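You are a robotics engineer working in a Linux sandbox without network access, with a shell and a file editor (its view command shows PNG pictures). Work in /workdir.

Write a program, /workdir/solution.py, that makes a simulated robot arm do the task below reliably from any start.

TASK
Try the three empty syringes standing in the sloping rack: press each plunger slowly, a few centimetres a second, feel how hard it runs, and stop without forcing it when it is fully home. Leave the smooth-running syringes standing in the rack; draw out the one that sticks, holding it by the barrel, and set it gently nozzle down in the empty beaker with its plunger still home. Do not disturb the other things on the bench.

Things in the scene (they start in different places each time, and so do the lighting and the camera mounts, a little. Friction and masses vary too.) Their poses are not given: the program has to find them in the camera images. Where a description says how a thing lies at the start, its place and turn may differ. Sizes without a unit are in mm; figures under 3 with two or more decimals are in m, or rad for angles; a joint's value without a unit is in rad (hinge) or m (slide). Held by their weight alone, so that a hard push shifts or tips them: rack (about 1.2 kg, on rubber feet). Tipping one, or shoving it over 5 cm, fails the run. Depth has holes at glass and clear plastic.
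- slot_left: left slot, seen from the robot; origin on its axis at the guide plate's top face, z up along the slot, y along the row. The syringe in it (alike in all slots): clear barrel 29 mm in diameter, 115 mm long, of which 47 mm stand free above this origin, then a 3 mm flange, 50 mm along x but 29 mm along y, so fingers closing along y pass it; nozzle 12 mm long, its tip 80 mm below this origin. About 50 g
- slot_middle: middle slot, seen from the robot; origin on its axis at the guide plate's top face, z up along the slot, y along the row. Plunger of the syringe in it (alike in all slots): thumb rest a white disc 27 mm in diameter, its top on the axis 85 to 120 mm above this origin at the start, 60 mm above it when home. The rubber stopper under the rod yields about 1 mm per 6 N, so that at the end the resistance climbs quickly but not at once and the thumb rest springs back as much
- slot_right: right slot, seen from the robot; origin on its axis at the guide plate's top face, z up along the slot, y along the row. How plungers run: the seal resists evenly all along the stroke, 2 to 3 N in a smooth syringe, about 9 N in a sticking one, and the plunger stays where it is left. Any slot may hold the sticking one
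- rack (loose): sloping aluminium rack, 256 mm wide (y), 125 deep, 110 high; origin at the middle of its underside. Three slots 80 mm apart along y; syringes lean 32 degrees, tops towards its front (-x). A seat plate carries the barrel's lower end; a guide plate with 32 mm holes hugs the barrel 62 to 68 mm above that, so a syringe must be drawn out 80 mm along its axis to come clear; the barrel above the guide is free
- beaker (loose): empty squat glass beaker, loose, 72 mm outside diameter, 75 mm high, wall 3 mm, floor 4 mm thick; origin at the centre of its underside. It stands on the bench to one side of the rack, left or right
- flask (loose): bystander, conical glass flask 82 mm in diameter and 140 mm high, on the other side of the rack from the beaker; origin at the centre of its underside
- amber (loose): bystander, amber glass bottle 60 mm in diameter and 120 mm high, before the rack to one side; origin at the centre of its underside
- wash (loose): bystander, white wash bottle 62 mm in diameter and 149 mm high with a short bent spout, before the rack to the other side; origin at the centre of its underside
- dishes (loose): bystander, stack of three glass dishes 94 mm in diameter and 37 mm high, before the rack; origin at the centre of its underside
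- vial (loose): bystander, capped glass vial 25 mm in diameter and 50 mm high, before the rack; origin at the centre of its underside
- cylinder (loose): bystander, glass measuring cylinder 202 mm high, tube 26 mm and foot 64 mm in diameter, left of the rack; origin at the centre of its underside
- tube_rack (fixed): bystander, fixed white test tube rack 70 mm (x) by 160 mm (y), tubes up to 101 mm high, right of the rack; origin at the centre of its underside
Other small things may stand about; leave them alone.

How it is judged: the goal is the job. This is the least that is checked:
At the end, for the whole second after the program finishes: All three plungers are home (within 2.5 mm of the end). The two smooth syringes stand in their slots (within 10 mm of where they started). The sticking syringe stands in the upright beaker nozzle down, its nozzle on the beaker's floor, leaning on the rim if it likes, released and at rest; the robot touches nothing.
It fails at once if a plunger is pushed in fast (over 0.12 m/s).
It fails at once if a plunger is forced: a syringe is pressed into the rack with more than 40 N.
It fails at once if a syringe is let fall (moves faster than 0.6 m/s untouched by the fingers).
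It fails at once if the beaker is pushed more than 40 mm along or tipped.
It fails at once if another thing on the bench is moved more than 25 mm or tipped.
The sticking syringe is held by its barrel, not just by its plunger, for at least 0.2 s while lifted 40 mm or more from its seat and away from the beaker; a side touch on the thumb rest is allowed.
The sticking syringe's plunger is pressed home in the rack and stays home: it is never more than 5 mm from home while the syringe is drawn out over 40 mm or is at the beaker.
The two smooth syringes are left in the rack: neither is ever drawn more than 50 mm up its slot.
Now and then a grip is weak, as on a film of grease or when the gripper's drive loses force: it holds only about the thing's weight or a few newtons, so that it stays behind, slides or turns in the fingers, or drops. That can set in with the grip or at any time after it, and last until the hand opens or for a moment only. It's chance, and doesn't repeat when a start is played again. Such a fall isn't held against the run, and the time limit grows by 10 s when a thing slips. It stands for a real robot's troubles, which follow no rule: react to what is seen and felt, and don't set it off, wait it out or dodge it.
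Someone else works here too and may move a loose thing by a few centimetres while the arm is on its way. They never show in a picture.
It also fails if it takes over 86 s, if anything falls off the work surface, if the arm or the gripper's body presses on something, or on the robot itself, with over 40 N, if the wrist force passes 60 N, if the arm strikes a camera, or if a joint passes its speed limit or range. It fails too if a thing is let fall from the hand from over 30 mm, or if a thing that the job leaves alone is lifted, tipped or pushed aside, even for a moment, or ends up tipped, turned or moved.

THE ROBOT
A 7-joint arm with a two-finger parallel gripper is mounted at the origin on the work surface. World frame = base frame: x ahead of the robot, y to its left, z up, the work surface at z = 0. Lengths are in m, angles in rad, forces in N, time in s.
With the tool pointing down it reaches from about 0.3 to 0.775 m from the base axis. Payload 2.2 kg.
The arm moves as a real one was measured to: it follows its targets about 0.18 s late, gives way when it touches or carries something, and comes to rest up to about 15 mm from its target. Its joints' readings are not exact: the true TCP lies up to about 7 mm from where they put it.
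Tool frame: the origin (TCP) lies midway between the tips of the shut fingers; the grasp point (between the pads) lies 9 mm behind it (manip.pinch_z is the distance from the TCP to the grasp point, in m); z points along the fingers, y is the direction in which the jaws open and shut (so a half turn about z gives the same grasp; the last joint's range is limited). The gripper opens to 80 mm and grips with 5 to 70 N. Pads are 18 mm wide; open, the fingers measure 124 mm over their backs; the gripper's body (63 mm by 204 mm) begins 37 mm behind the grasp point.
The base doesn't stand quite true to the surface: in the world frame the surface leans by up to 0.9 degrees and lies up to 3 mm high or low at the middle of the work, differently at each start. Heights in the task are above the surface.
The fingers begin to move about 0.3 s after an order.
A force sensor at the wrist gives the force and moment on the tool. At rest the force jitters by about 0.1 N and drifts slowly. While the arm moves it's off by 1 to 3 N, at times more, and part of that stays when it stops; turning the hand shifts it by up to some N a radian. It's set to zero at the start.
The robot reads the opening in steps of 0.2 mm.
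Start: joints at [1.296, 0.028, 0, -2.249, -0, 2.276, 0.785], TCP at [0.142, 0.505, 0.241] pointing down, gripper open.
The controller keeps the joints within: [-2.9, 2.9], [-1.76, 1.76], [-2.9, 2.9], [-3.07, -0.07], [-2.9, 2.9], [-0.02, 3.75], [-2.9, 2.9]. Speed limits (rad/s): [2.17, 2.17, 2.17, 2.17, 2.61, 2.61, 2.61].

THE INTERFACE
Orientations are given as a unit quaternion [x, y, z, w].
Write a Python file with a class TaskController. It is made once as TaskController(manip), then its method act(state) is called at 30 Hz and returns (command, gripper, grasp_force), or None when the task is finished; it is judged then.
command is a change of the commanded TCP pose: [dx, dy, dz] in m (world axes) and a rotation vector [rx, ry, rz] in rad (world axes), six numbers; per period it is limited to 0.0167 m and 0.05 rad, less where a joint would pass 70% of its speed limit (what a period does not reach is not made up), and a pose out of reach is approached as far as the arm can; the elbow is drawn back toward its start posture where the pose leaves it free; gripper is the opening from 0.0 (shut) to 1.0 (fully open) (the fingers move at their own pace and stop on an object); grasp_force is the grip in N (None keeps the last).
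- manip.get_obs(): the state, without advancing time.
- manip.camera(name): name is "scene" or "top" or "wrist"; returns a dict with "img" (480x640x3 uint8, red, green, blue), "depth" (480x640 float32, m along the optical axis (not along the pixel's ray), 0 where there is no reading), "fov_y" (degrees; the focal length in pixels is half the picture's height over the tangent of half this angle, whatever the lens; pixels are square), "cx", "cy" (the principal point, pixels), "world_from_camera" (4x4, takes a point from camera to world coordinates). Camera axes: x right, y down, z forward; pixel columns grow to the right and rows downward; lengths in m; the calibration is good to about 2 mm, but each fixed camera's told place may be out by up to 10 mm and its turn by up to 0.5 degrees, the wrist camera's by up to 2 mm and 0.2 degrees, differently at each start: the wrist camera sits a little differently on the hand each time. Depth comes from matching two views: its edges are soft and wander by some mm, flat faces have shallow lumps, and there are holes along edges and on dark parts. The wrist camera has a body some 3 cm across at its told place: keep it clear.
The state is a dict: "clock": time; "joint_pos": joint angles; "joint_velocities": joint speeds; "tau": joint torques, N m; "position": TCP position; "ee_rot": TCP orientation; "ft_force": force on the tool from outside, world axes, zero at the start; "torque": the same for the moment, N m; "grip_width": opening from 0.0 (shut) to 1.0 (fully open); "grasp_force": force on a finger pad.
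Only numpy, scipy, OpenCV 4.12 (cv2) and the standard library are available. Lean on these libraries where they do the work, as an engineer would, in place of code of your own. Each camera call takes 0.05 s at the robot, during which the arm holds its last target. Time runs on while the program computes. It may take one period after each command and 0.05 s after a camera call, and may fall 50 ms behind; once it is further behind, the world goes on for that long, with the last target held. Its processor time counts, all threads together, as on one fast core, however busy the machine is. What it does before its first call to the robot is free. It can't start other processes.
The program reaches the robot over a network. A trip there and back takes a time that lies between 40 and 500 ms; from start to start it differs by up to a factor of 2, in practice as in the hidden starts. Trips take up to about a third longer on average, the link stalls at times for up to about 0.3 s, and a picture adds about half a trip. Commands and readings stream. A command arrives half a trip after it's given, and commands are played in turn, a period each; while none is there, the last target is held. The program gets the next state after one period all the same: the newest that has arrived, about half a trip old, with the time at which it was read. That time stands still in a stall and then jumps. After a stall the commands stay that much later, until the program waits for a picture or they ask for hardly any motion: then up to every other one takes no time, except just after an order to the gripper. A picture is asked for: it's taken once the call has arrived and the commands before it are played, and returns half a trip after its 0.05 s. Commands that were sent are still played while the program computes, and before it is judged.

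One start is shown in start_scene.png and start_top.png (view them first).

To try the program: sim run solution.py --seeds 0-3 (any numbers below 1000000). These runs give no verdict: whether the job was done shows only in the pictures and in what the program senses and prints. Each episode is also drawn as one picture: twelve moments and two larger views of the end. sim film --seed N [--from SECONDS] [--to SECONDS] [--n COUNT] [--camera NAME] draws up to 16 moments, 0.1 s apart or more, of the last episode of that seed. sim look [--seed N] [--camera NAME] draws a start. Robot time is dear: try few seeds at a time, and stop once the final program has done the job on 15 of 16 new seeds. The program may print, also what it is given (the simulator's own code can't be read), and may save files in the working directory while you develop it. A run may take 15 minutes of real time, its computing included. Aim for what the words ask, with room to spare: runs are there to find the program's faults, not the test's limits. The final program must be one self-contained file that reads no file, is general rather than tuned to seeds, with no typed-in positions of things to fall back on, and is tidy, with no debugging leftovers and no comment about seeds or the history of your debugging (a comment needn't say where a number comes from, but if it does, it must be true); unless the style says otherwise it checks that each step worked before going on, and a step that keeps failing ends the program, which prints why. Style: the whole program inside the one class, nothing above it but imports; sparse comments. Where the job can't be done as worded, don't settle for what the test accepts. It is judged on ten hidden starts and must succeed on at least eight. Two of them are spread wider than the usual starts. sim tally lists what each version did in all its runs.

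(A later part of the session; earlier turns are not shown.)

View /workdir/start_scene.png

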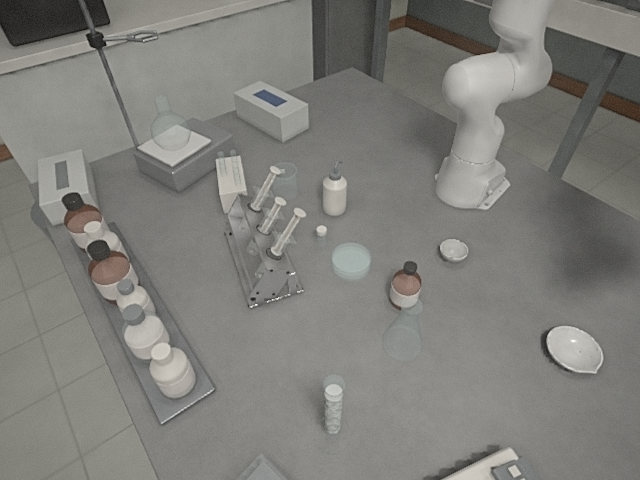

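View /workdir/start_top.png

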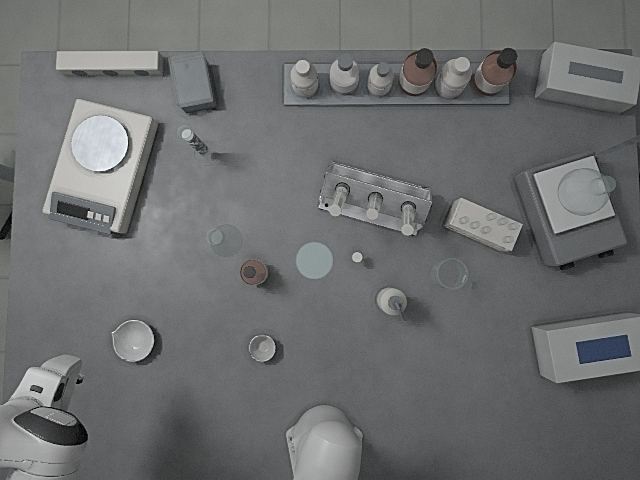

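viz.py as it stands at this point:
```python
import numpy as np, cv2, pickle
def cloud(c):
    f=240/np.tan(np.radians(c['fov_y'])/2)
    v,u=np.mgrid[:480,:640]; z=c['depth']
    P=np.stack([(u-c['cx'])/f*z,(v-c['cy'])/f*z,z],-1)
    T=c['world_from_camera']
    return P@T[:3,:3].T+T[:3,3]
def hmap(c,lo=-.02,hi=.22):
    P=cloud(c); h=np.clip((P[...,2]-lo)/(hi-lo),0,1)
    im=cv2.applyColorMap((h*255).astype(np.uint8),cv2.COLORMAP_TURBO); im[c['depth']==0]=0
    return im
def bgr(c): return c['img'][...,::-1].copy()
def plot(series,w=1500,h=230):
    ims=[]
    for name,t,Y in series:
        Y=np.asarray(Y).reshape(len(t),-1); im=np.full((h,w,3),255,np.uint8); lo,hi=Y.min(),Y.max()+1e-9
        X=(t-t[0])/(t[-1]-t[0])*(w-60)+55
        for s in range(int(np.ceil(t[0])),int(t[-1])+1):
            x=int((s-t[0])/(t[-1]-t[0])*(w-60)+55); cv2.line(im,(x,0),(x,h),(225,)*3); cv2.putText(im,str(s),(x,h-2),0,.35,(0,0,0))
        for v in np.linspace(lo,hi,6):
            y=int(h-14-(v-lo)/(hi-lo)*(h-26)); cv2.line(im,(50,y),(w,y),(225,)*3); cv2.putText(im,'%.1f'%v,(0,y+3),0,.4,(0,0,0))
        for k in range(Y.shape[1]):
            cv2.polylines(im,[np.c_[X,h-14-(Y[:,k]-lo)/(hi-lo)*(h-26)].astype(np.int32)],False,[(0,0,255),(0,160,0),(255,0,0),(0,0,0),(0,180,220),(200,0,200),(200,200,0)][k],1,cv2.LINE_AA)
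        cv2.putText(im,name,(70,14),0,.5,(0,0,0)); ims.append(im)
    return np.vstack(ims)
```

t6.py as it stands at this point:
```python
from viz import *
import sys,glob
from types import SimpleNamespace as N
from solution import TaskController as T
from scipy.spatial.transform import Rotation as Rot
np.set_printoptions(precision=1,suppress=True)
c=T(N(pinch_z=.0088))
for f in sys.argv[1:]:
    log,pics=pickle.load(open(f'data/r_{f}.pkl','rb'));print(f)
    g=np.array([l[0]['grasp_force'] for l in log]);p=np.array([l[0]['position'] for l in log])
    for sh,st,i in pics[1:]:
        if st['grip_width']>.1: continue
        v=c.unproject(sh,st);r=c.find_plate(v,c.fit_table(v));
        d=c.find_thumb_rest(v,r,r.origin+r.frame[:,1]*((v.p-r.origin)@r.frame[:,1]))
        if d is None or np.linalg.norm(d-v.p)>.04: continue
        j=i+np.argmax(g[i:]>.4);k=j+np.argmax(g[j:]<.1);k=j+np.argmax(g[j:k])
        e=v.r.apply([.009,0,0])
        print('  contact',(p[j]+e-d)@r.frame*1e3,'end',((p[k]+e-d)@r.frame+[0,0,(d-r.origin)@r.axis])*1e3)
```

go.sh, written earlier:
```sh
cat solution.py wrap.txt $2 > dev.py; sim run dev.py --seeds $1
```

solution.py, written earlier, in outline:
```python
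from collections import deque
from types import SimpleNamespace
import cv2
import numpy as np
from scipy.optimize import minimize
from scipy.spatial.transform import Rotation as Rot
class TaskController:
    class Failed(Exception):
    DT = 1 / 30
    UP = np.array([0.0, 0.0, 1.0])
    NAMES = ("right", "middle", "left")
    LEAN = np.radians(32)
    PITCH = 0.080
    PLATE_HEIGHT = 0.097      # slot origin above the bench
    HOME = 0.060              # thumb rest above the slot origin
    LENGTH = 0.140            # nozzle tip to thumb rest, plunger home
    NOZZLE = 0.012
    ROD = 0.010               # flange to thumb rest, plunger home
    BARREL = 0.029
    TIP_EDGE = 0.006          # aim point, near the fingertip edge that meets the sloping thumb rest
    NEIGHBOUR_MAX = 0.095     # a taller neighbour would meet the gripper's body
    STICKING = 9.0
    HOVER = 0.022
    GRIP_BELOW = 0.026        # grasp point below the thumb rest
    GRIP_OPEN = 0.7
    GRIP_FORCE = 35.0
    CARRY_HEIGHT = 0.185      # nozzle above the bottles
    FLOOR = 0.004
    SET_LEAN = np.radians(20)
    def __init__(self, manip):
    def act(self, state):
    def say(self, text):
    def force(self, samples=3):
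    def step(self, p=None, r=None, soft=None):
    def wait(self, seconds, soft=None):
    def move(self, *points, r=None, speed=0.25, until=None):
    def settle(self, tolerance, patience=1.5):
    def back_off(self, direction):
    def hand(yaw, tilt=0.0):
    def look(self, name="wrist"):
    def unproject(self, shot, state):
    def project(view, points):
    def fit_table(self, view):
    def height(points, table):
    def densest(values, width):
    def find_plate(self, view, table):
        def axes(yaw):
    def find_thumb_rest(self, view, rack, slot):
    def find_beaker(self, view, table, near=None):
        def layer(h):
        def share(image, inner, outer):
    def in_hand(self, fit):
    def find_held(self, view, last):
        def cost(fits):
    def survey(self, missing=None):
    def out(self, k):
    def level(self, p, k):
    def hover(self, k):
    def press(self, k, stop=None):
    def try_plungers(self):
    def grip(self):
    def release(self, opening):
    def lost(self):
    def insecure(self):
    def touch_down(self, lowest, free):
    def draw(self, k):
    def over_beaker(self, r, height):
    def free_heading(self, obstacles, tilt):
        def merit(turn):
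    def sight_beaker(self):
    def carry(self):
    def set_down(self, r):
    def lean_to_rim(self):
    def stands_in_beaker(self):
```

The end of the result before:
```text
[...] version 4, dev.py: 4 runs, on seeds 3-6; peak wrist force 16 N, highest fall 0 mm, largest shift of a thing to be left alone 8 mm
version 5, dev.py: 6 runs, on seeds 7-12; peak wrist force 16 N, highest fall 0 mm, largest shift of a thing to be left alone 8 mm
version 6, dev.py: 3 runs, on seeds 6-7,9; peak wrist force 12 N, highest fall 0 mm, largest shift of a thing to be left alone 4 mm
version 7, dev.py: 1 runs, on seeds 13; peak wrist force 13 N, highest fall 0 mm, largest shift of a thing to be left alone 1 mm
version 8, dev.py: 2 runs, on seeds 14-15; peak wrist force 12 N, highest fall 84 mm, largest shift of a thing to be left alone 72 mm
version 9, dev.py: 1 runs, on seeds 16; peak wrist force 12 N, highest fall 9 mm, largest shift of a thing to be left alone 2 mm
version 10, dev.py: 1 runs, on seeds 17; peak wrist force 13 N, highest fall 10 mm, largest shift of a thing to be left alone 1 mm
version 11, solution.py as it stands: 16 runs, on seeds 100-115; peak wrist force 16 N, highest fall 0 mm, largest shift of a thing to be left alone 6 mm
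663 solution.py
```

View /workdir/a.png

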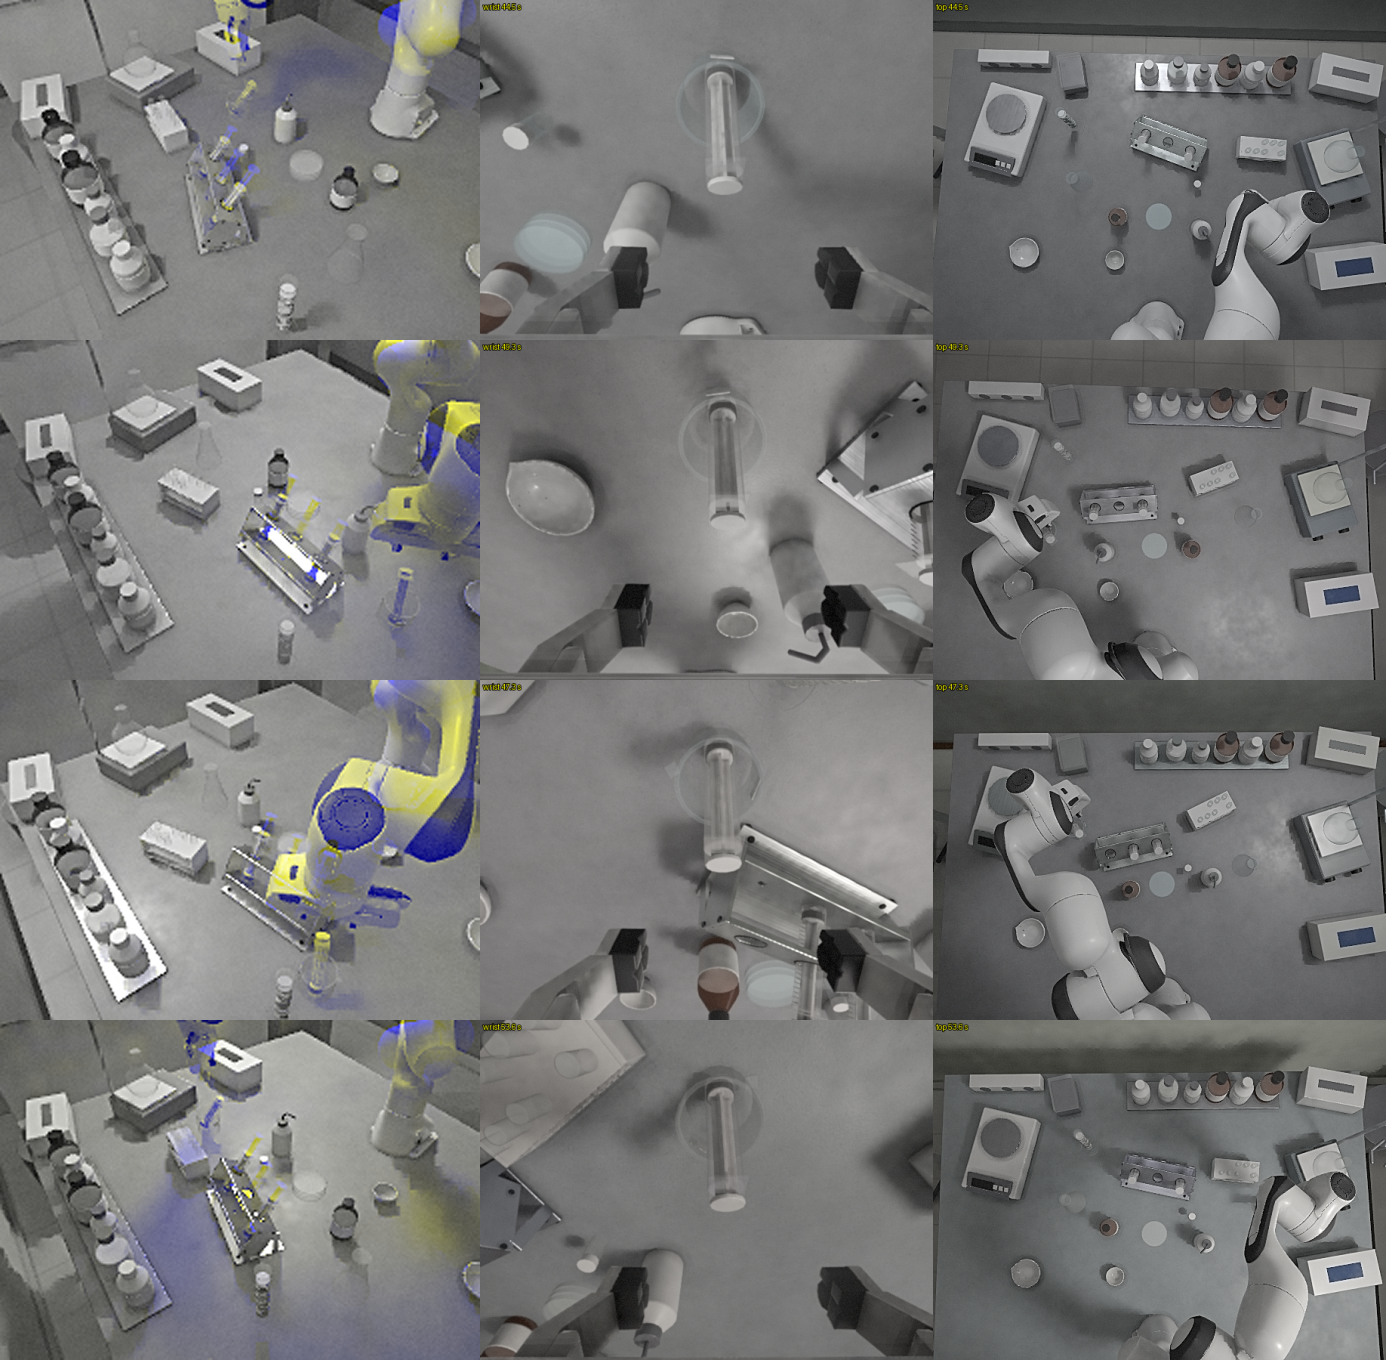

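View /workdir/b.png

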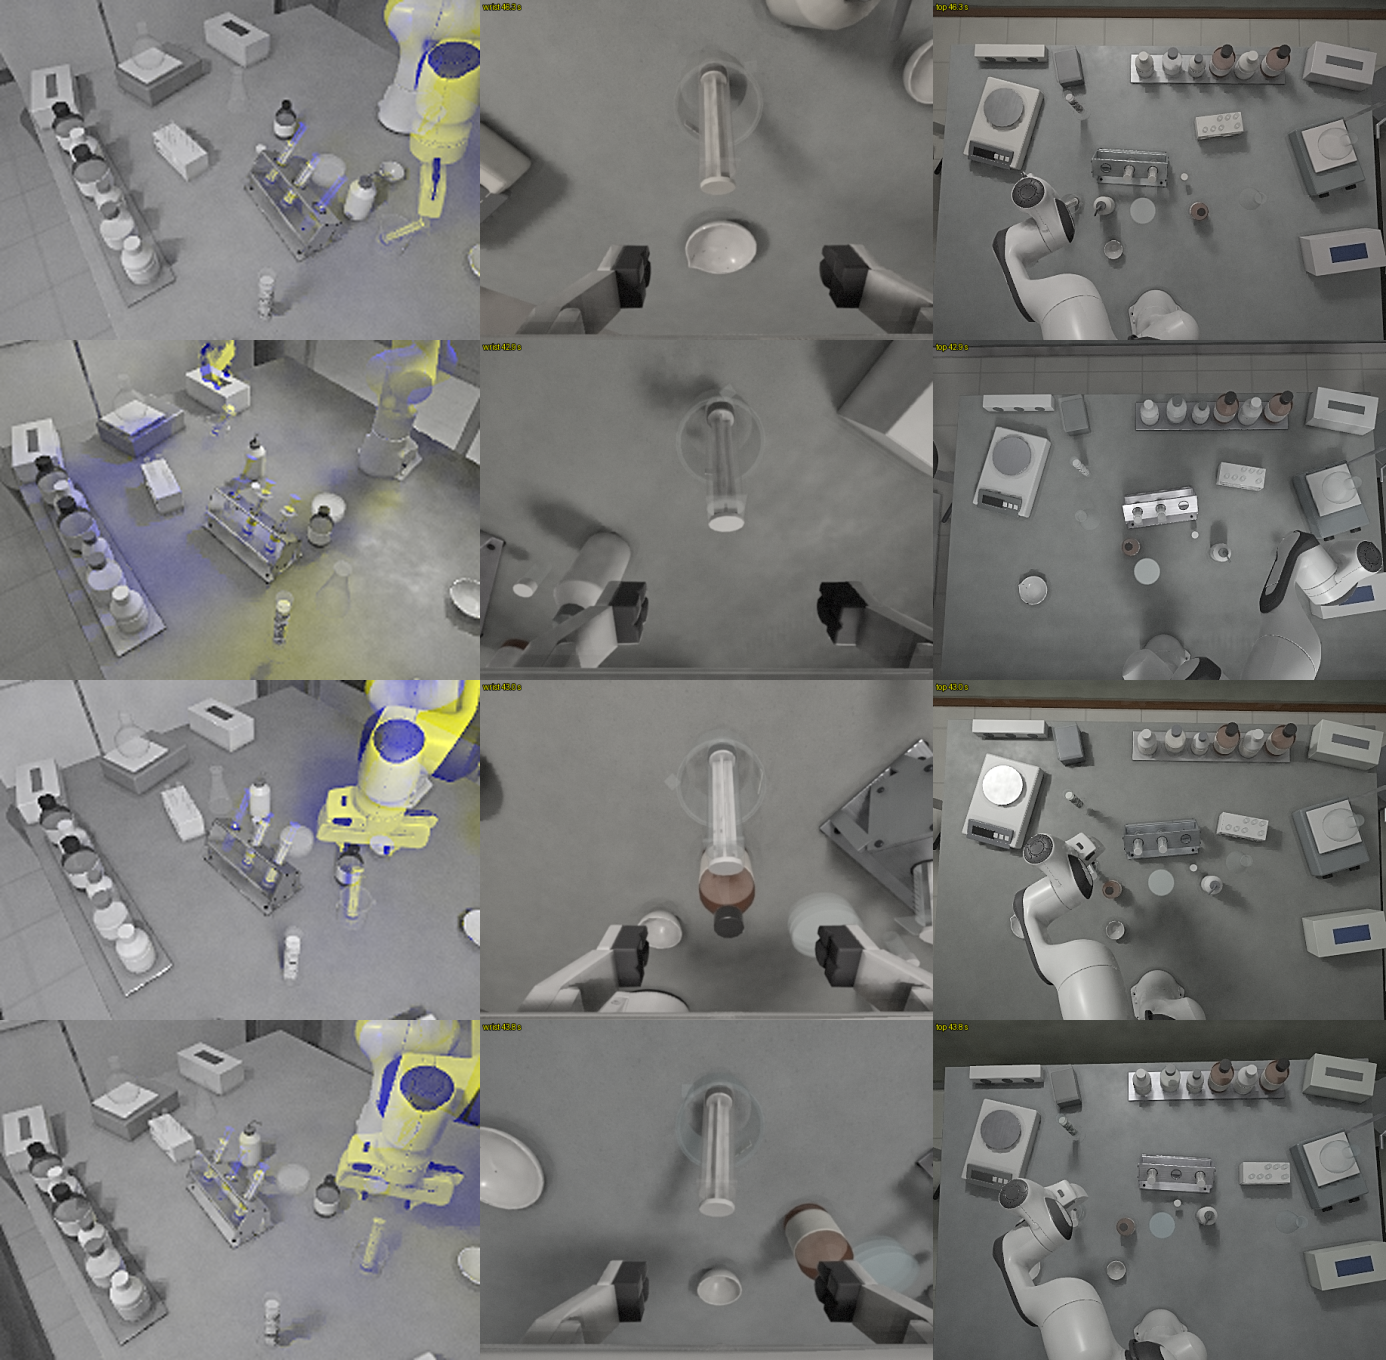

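```bash
cd /workdir; cat > t9.py <<'E'
from viz import *
import sys
from types import SimpleNamespace as N
from solution import TaskController as T
from scipy.spatial.transform import Rotation as Rot
np.set_printoptions(precision=1,suppress=True)
c=T(N(pinch_z=.0088))
for f in sys.argv[1:]:
    log,pics=pickle.load(open(f'data/r_{f}.pkl','rb'));print(f);r0=None
    for sh,st,i in pics[1:]:
        v=c.unproject(sh,st);r=c.find_plate(v,c.fit_table(v))
        if r is None or r.length<.12: continue
        if r0 is None: r0=r
        if abs(r.yaw-r0.yaw)>.1: continue
        o=[]
        for k in (-1,0,1):
            s=r0.origin+r0.frame[:,1]*.08*k;d=c.find_thumb_rest(v,r0,s);o.append(None if d is None else (d-s)@r0.frame*1e3)
        print('  %.1f w%.0f plate dz %.1f yaw %.1f'%(st['clock'],st['grip_width']*80,(r.origin-r0.origin)@r.axis*1e3,np.degrees(r.yaw-r0.yaw)),o)
    F=np.array([l[0]['ft_force'] for l in log])@r0.frame;t=np.array([l[0]['clock'] for l in log]);w=np.array([l[0]['grip_width'] for l in log]);g=np.array([l[0]['grasp_force'] for l in log])
    for j in np.flatnonzero((g[1:]>20)&(g[:-1]<20)&(w[1:]>.3))[:3]:
        d=F[j-2:j+110]-np.median(F[j-15:j-5],0);print('  grip',round(t[j],1),d.min(0),d.max(0))
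E
python3 t9.py 358391 421849 398741 384114; sim film --seed 103 --from 0 --to 52 --n 16 --camera top;  sim film --seed 103 --from 31 --to 38.5 --n 16 --camera wrist
```

View /workdir/pics/part_4_103.png

```text
358391
  3.6 w0 plate dz 0.0 yaw 0.0 [array([  1.4,   0.3, 112.5]), array([ 1.8,  0.1, 85.2]), array([ 1.7, -1.1, 98.2])]
  5.5 w0 plate dz 0.1 yaw 0.2 [array([ -0.1,  -0. , 112.6]), array([ 0.1, -1.3, 85.3]), None]
  12.1 w0 plate dz 0.5 yaw -0.0 [None, array([ 1.3,  1.6, 85.8]), array([ 1.7,  0.8, 98.8])]
  17.2 w0 plate dz 0.4 yaw 0.2 [array([ 0.9,  1. , 60.2]), array([ 1.1,  0.3, 85.7]), array([ 0.5, -0.9, 60.3])]
  22.5 w0 plate dz -0.2 yaw -0.1 [array([ 1.6, -0.4, 59.9]), array([ 1.7, -0.4, 59.7]), array([ 2. , -2. , 59.6])]
  24.4 w56 plate dz 0.5 yaw 0.2 [array([ 1. ,  1.3, 60.2]), array([ 0.5,  0.9, 60.3]), array([ 0.5, -0.7, 60.5])]
  28.6 w28 plate dz 0.5 yaw 0.1 [array([ 0.2,  3.3, 60.1]), None, array([ 0.6, -1.2, 60.4])]
  30.2 w28 plate dz 0.4 yaw 0.1 [array([ 0.7,  0.7, 60.3]), None, array([ 0.8, -0.9, 60.4])]
  42.3 w72 plate dz 2.2 yaw 0.2 [None, None, None]
  grip 26.7 [-1.  -0.7 -1.7] [0.9 1.  0.8]
421849
  3.9 w0 plate dz 0.0 yaw 0.0 [array([  0.6,   1.5, 104.4]), array([  0.9,   0.2, 112.3]), array([ 1.5, -1. , 89.9])]
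  5.4 w0 plate dz -0.1 yaw 0.0 [array([  0.7,   2.1, 104.4]), array([  1. ,   1.2, 112.3]), array([ 0.6,  0.4, 90. ])]
  9.7 w0 plate dz 0.4 yaw 0.0 [None, array([ 1.6,  3.4, 87.5]), array([ 2.5,  2.2, 90.6])]
  16.9 w0 plate dz -0.6 yaw 0.2 [array([ -0.9,   0.9, 104. ]), array([-1.6, -0.4, 86.4]), None]
  22.7 w0 plate dz 0.0 yaw 0.1 [array([ 1.1,  2.8, 59.6]), array([ 0.4,  1.7, 87.1]), array([ 1.2,  0.1, 59.8])]
  27.7 w0 plate dz 0.3 yaw -0.2 [array([ 0.4,  0.5, 60.3]), array([ 0.6, -0.7, 60. ]), array([ 0.7, -2.1, 59.9])]
  29.6 w56 plate dz 0.3 yaw 0.1 [None, array([ 2.4,  4. , 59.9]), array([ 2.8,  3.1, 60.3])]
  32.9 w29 plate dz -0.1 yaw 0.2 [None, None, None]
  35.9 w56 plate dz 0.2 yaw 0.1 [None, array([ 2.9,  5.1, 59.8]), array([ 2.9,  3.4, 60.2])]
  39.2 w29 plate dz -0.0 yaw 0.1 [None, None, None]
  42.0 w56 plate dz 0.2 yaw 0.2 [None, array([ 3. ,  5.2, 59.8]), array([ 2.6,  2.8, 60.2])]
  46.9 w28 plate dz 0.1 yaw 0.1 [None, array([ 2.5,  6. , 59.7]), None]
  48.7 w28 plate dz 0.6 yaw 0.0 [None, array([ 2.8,  2.8, 60.3]), None]
  grip 32.1 [-0.2 -0.8 -1.3] [1.5 2.1 6.3]
  grip 38.5 [-0.8 -0.4 -1.3] [0.6 0.7 1.1]
  grip 45.0 [-2.2 -1.1 -1.5] [1.4 3.3 7.2]
398741
  3.6 w0 plate dz 0.0 yaw 0.0 [array([ 1.7,  0.1, 95.2]), array([  1.4,  -0.1, 109.6]), array([ 1.8, -0.7, 94.1])]
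  4.7 w0 plate dz 0.1 yaw -0.0 [array([ 1.3,  1.7, 95.4]), array([  1.1,   0.6, 109.7]), array([ 1. , -0.1, 94.2])]
  8.7 w0 plate dz 0.8 yaw 0.1 [None, array([ 2.3,  3.2, 89. ]), array([ 2.4,  1.8, 95.2])]
  14.8 w0 plate dz -0.8 yaw 0.1 [array([-0.1,  0.5, 94.6]), array([-0.2, -0.5, 87.4]), None]
  19.9 w0 plate dz 0.1 yaw 0.1 [array([ 1.3,  2.4, 59.9]), array([ 1.4,  1.1, 88.2]), array([ 1.1,  0.1, 60. ])]
  25.5 w0 plate dz -0.4 yaw -0.1 [array([ 1.3,  0.2, 59.6]), array([ 1.7, -0.6, 59.7]), array([ 1.7, -1.7, 59.7])]
  27.4 w56 plate dz 0.2 yaw 0.1 [array([ 1.2,  2.8, 59.9]), array([ 1.1,  1.8, 60. ]), array([ 1.1,  0.5, 60.2])]
  31.4 w28 plate dz 0.2 yaw 0.1 [None, None, array([ 1.1,  0.5, 60.1])]
  33.0 w28 plate dz 0.1 yaw 0.1 [array([ 1.2,  1.8, 59.9]), None, array([ 1.1,  0. , 60.3])]
  grip 29.6 [-1.5 -0.7 -1.8] [1.4 2.7 4.1]
384114
  3.2 w0 plate dz 0.0 yaw 0.0 [array([  1.2,   0.1, 114.4]), array([  1.1,  -0.7, 110.5]), array([  1.3,  -1. , 106.3])]
  4.4 w0 plate dz 0.4 yaw 0.2 [array([  1.4,   2.1, 114.6]), array([  1. ,   0. , 110.8]), array([  1. ,  -0.5, 106.8])]
  8.8 w0 plate dz 1.0 yaw 0.1 [None, array([ 1.8,  1.9, 89.1]), array([  1.9,   1. , 107.4])]
  15.3 w0 plate dz -0.3 yaw 0.2 [array([  0.1,   0.1, 114.1]), array([ 0.2, -1.4, 87.8]), None]
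  21.8 w0 plate dz 0.4 yaw 0.1 [array([ 1.1,  1.3, 60.3]), array([ 0.7,  0.4, 88.6]), array([ 0.7,  0. , 60.5])]
  26.3 w0 plate dz -0.2 yaw -0.1 [array([ 1.7, -0.5, 59.8]), array([ 1.4, -0.7, 59.9]), array([ 1. , -1.2, 59.6])]
  28.5 w56 plate dz 1.0 yaw 0.2 [None, array([ 1.1,  2.5, 60.9]), array([ 1.4,  1.9, 61.1])]
  33.6 w27 plate dz 1.0 yaw 0.1 [None, None, None]
  37.1 w56 plate dz 1.0 yaw 0.2 [None, array([ 1.3,  3.4, 60.9]), array([ 1.8,  1.6, 61.1])]
  43.2 w28 plate dz 1.0 yaw 0.1 [None, array([ 0.9,  4.6, 60.8]), None]
  46.9 w28 plate dz 0.0 yaw -0.3 [None, array([ 5.1,  0.8, 59.6]), None]
  grip 31.7 [-1.1 -0.6 -1.4] [0.7 0.5 1.2]
  grip 41.3 [-2.2 -0.8 -1.1] [0.7 1.5 1.7]
  grip 48.7 [-0.8 -0.  -0.5] [0.7 1.9 1.1]
picture: /workdir/pics/part_3_103.png
picture: /workdir/pics/part_4_103.png
```

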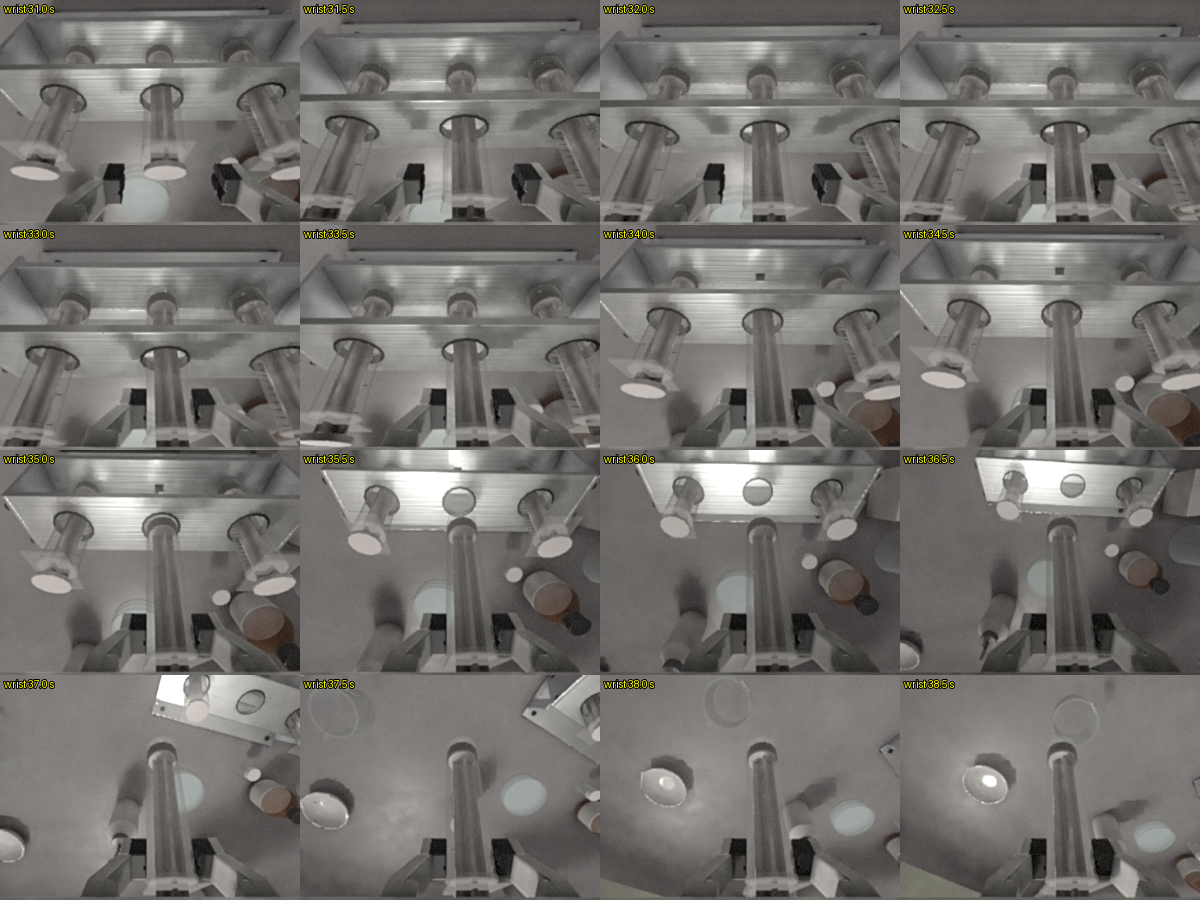

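```bash
cd /workdir; cat > e1.txt <<'E'

Logged = TaskController
class TaskController(Logged):
    def run(s):
        s.look('scene'); s._pics.reverse(); first=s._pics.pop()
        yield from Logged.run(s)
        yield from s.move(s.ref_p+[0,0,.06],np.array([.3,.45*np.sign(s.ref_p[1]),.3]))
        s._pics.append(first); s.look('scene'); s.look('top')
E
(cat e1.txt; echo "# b") > e2.txt
sh go.sh 103 e1.txt; sh go.sh 105 e2.txt; sim tally | tail -2
```

```text
seed 103: ran (53.82 s, 0.35 s of it while the program computed)
  peaks (forces smoothed over 0.04 s; joint_speed as a share of its limit): {'wrist_N': 15.23, 'joint_speed': 0.27}
  printed:
    [ 13.3 s] left plunger: from 113 to 61 mm, 2.4 N on the way, 5.0 N at the end
    [ 19.7 s] middle plunger: from 91 to 58 mm, 9.2 N on the way, 12.3 N at the end
    [ 25.8 s] right plunger: from 88 to 61 mm, 2.0 N on the way, 5.3 N at the end
    [ 27.5 s] thumb rests at 59.8, 59.9, 59.8 mm
    [ 27.5 s] the middle syringe sticks; the rack has moved 1 mm
    [ 46.7 s] nozzle down; in the fingers it slid 2 mm and turned 2 degrees
    [ 50.4 s] the sticking syringe stands in the beaker
    log 384226 lag 0.33
seed 103 drawn, picture: /workdir/pics/film_45_103.png
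1 run
seed 105: ran (47.96 s, 0.33 s of it while the program computed)
  peaks (forces smoothed over 0.04 s; joint_speed as a share of its limit): {'wrist_N': 14.72, 'joint_speed': 0.28}
  printed:
    [  7.7 s] left plunger: from 103 to 62 mm, 1.8 N on the way, 4.6 N at the end
    [ 14.7 s] right plunger: from 99 to 60 mm, 9.0 N on the way, 11.7 N at the end
    [ 20.2 s] middle plunger: from 93 to 61 mm, 2.7 N on the way, 5.8 N at the end
    [ 21.5 s] thumb rests at 59.8, 60.1, 60.0 mm
    [ 21.5 s] the right syringe sticks; the rack has moved 1 mm
    [ 40.5 s] nozzle down; in the fingers it slid 1 mm and turned 2 degrees
    [ 43.9 s] the sticking syringe stands in the beaker
    log 389371 lag 0.30
seed 105 drawn, picture: /workdir/pics/film_46_105.png
1 run
version 12, dev.py: 1 runs, on seeds 103; peak wrist force 15 N, highest fall 0 mm, largest shift of a thing to be left alone 1 mm
version 13, dev.py: 1 runs, on seeds 105; peak wrist force 15 N, highest fall 0 mm, largest shift of a thing to be left alone 1 mm
```

```bash
cd /workdir; sim film --seed 100 --n 2 --camera scene; sim film --seed 100 --n 1 --camera scene; python3 -c "
import cv2,glob
for f in sorted(glob.glob('pics/part_*_100.png')): print(f,cv2.imread(f).shape)"; python3 t6.py 358391 421849 398741 384226 389371 384114 404905
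```

```text
picture: /workdir/pics/part_5_100.png
picture: /workdir/pics/part_6_100.png
pics/part_5_100.png (450, 1200, 3)
pics/part_6_100.png (450, 1200, 3)
358391
  contact [-2.6 -1.8  0.4] end [ 2.4  0.  59.3]
  contact [ 1.7 -1.   0.3] end [ 2.1  0.9 59.5]
  contact [-2.8 -2.8  0.9] end [-2.5  0.1 58.1]
421849
  contact [ 2.1  0.6 -1. ] end [-0.4  1.4 99.8]
  contact [-2.5  1.8 -0.7] end [-3.3  0.9 56.1]
  contact [ 1.6 -1.8 -0.5] end [ 3.1 -0.8 57.3]
  contact [ 0.   1.  -0.6] end [ 3.1 -0.9 58.2]
398741
  contact [1.3 1.2 0.1] end [ 1.1  0.4 98.6]
  contact [ 0.2 -0.6  0.5] end [ 2.6 -0.4 59.3]
  contact [ 2.3 -0.1  0.2] end [ 2.9 -0.1 59.3]
  contact [-2.5  0.   0.6] end [-3.8  0.2 57.4]
384226
  contact [ 0.4 -0.4  0.5] end [ 1.9  0.3 90.3]
  contact [ 1.4 -0.2  0.3] end [ 2.1  0.6 59. ]
  contact [-5.1 -2.   0.7] end [-4.3 -0.1 56.7]
  contact [-3.4 -0.1  0.5] end [ 1.8 -0.4 59.4]
389371
  contact [1.7 0.3 0.6] end [ 2.5  0.4 59.9]
  contact [-4.7 -1.9  0.8] end [-5.  -0.6 57.7]
  contact [1.3 1.5 1. ] end [ 2.8 -0.1 59.4]
384114
  contact [ 1.8 -0.5 -0.6] end [ 2.7 -0.2 98. ]
  contact [ 1.1  1.  -0.7] end [-0.7  0.9 56.6]
  contact [-4.7 -1.5 -0.9] end [ 1.7 -0.  58.8]
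  contact [ 0.1  0.4 -0.4] end [ 2.4  0.3 58.3]
404905
  contact [1.2 0.4 0.3] end [ 2.5  0.  86.2]
  contact [-1.3  0.7  0.3] end [ 2.3 -0.3 59.2]
  contact [ 1.4 -0.6  0.2] end [-0.3 -0.4 57.2]
  contact [-1.6  1.3  0.4] end [ 2.2 -0.1 59.1]
  contact [  4.    0.7 -39.8] end [ 5.9 -0.5 67.7]
```

```bash
cd /workdir; cat > t10.py <<'E'
from viz import *
from types import SimpleNamespace as N
from solution import TaskController as T
c=T(N(pinch_z=.0088));rows=[]
for f in ('358391','421849','398741'):
    log,pics=pickle.load(open(f'data/r_{f}.pkl','rb'))
    s=[(sh,st) for sh,st,_ in pics[1:] if st['grip_width']<.1 and st['position'][2]>.245]
    a,b=s[0][0],s[-1][0];ga,gb=cv2.cvtColor(a['img'],7),cv2.cvtColor(b['img'],7)
    rows.append(np.hstack([hmap(a),hmap(b),np.dstack([ga,gb,gb])]))
cv2.imwrite('a.png',np.vstack(rows))
E
python3 t10.py
```

View /workdir/a.png

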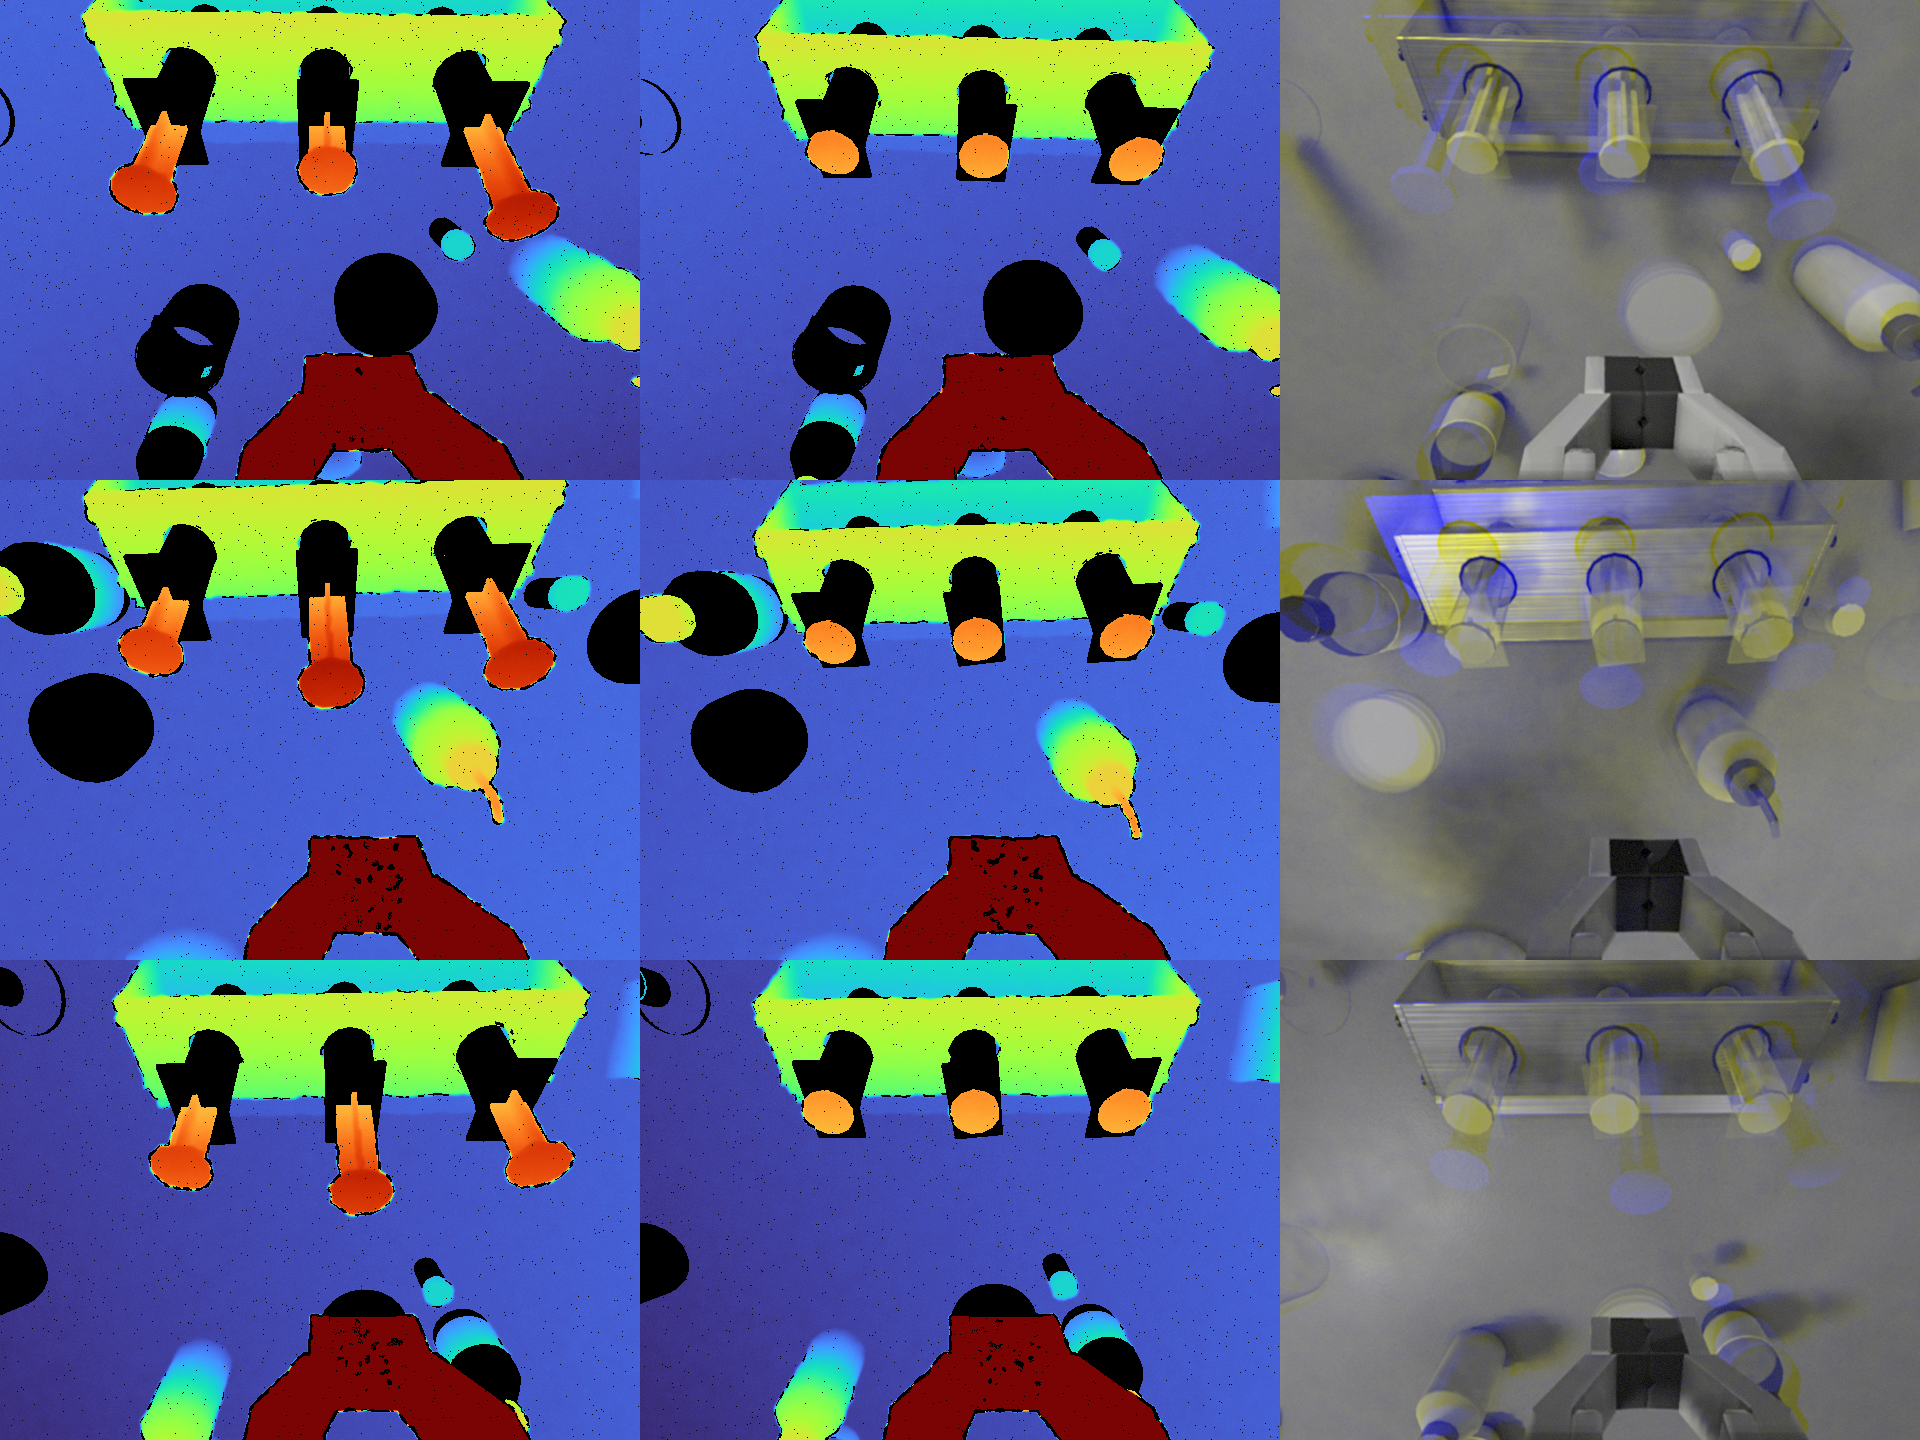

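```bash
cd /workdir; sed -i "s/('358391','421849','398741')/('384226','389371','418402')/; s/for sh,st,_ in pics\[1:\] if/for sh,st,_ in pics[1:] if sh['fov_y']>64 and/" t10.py; python3 t10.py; (cat e1.txt; echo "# c") > e3.txt; (cat e1.txt; echo "# d") > e4.txt; sh go.sh 7 e3.txt | grep -v plunger; sh go.sh 110 e4.txt| grep -v plunger; sim tally | tail -2
```

View /workdir/a.png

```text
seed 7: ran (48.68 s, 0.35 s of it while the program computed)
  peaks (forces smoothed over 0.04 s; joint_speed as a share of its limit): {'wrist_N': 11.52, 'joint_speed': 0.27}
  printed:
    [ 22.8 s] thumb rests at 59.9, 59.9, 59.9 mm
    [ 22.8 s] the middle syringe sticks; the rack has moved 1 mm
    [ 41.1 s] nozzle down; in the fingers it slid 1 mm and turned 2 degrees
    [ 44.8 s] the sticking syringe stands in the beaker
    log 358391 lag 0.30
seed 7 drawn, picture: /workdir/pics/film_47_7.png
1 run
seed 110: ran (61.33 s, 0.28 s of it while the program computed)
  peaks (forces smoothed over 0.04 s; joint_speed as a share of its limit): {'wrist_N': 12.4, 'joint_speed': 0.46}
  printed:
    [ 22.8 s] thumb rests at 59.9, 60.0, 60.0 mm
    [ 22.8 s] the left syringe sticks; the rack has moved 2 mm
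    [ 28.2 s] the grip is not firm (slid -1 mm), putting the syringe back
    [ 36.1 s] the grip is not firm (slid 48 mm), putting the syringe back
    [ 54.0 s] nozzle down; in the fingers it slid 0 mm and turned 1 degrees
    [ 57.3 s] the sticking syringe stands in the beaker
    log 366854 lag 0.29
seed 110 drawn, picture: /workdir/pics/film_48_110.png
1 run
version 14, dev.py: 1 runs, on seeds 7; peak wrist force 12 N, highest fall 0 mm, largest shift of a thing to be left alone 1 mm
version 15, dev.py: 1 runs, on seeds 110; peak wrist force 12 N, highest fall 0 mm, largest shift of a thing to be left alone 2 mm
```

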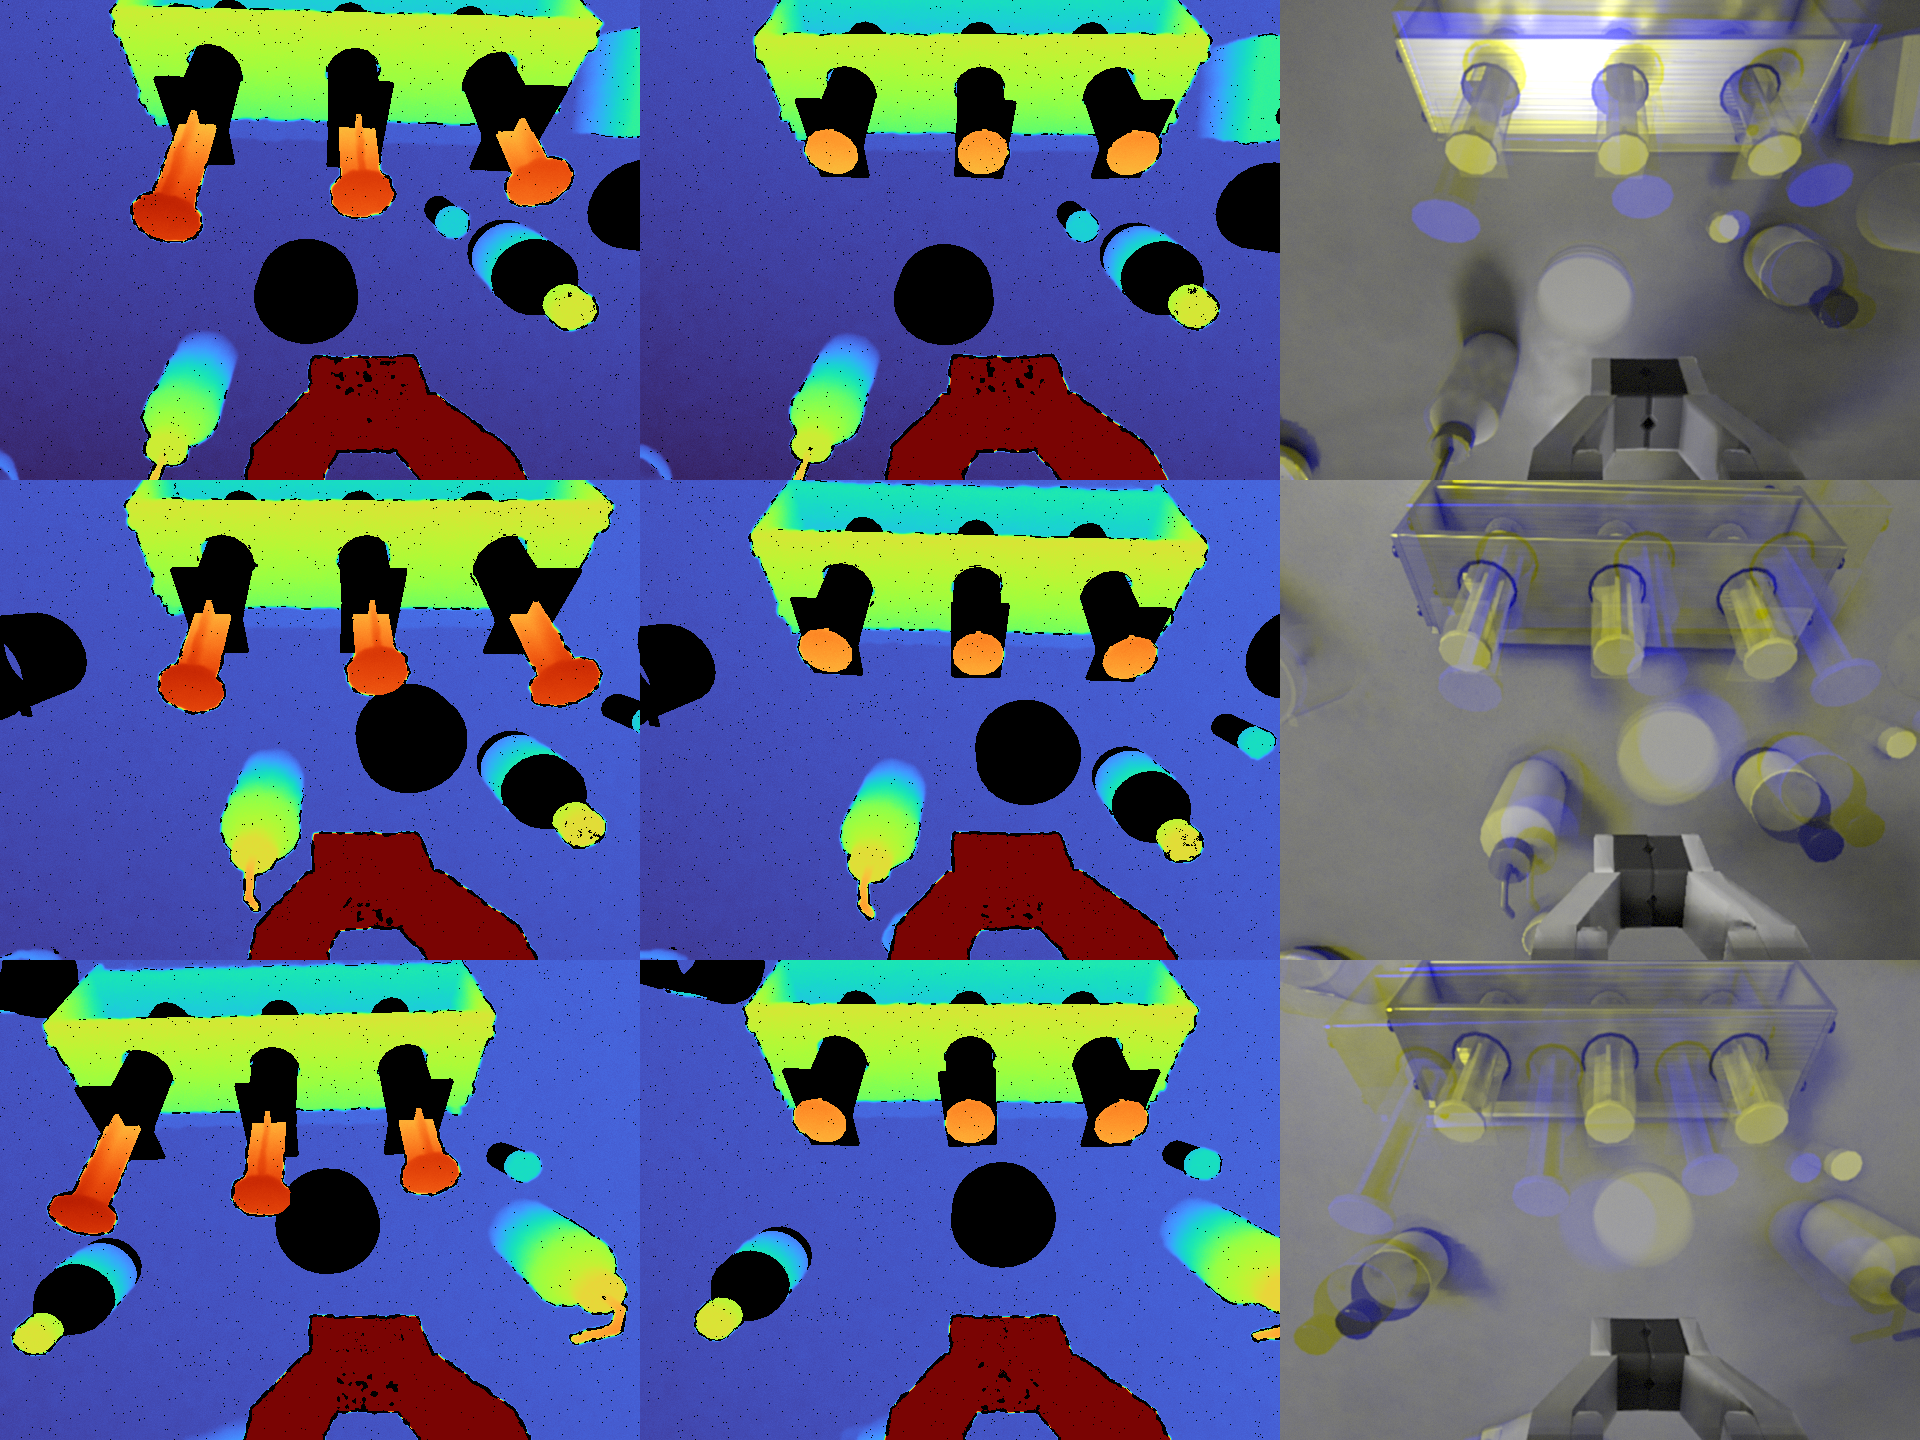

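```bash
cd /workdir; cat > t11.py <<'E'
from viz import *
from types import SimpleNamespace as N
from solution import TaskController as T
np.set_printoptions(precision=1,suppress=True)
c=T(N(pinch_z=.0088))
def spin(v):
    r=c.find_plate(v,c.fit_table(v));H=cv2.GaussianBlur((v.depth==0).astype(np.float32),(0,0),1);out=[]
    for k in (-1,0,1):
        s=r.origin+r.frame[:,1]*.08*k;d=c.find_thumb_rest(v,r,s)
        if d is None: out.append(np.nan);continue
        l=(d-s)@r.frame;best=(-9,0)
        xs=np.r_[np.linspace(-.024,-.012,6),np.linspace(.014,.024,6)]
        def ring(e): return np.array([(x,y*(.0145+e)) for x in xs for y in(-1,1)]+[(x*(.025+e),y) for x in(-1,1) for y in np.linspace(-.0135,.0135,8)])
        for a in np.radians(np.arange(-25,25,.5)):
          R=np.array([[np.cos(a),-np.sin(a)],[np.sin(a),np.cos(a)]])
          for dx in(-.001,0,.001):
           for dy in(-.001,0,.001):
            sc=0
            for e,w in((-.001,1),(.001,-1)):
                q=ring(e)@R.T+l[:2]+[dx,dy];px=c.project(v,s+np.c_[q,np.full(len(q),.0485)]@r.frame.T).astype(np.float32)
                sc+=w*cv2.remap(H,px[None],None,1).mean()
            best=max(best,(sc,np.degrees(a)))
        out.append(best[1])
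    return np.array(out)
for f,t in (('421849','v6 4mm (left sticks)'),('398741','v6 4mm (mid)'),('418402','1mm (mid)'),('384114','2mm (left)'),('404905','1mm (right)'),('384226','1mm (mid)'),('389371','1mm (right)'),('358391','1mm (mid)'),('366854','2mm (left)')):
    log,pics=pickle.load(open(f'data/r_{f}.pkl','rb'))
    s=[(sh,st) for sh,st,_ in pics[1:] if sh['fov_y']>64 and st['grip_width']<.1 and st['position'][2]>.245]
    print(f,t,'R,M,L',spin(c.unproject(*s[-1])))
E
python3 t11.py
```

```text
421849 v6 4mm (left sticks) R,M,L [3.5 7.5 2.5]
398741 v6 4mm (mid) R,M,L [ 3.   7.  -0.5]
418402 1mm (mid) R,M,L [ 2.   5.  -0.5]
384114 2mm (left) R,M,L [-2.5 -4.5  2. ]
404905 1mm (right) R,M,L [6.5 1.5 0. ]
384226 1mm (mid) R,M,L [ 1.  -2.5 -1.5]
389371 1mm (right) R,M,L [-1.5  0.5 -2. ]
358391 1mm (mid) R,M,L [-1.5 -1.  -1.5]
366854 2mm (left) R,M,L [ 2.  -1.  -3.5]
```

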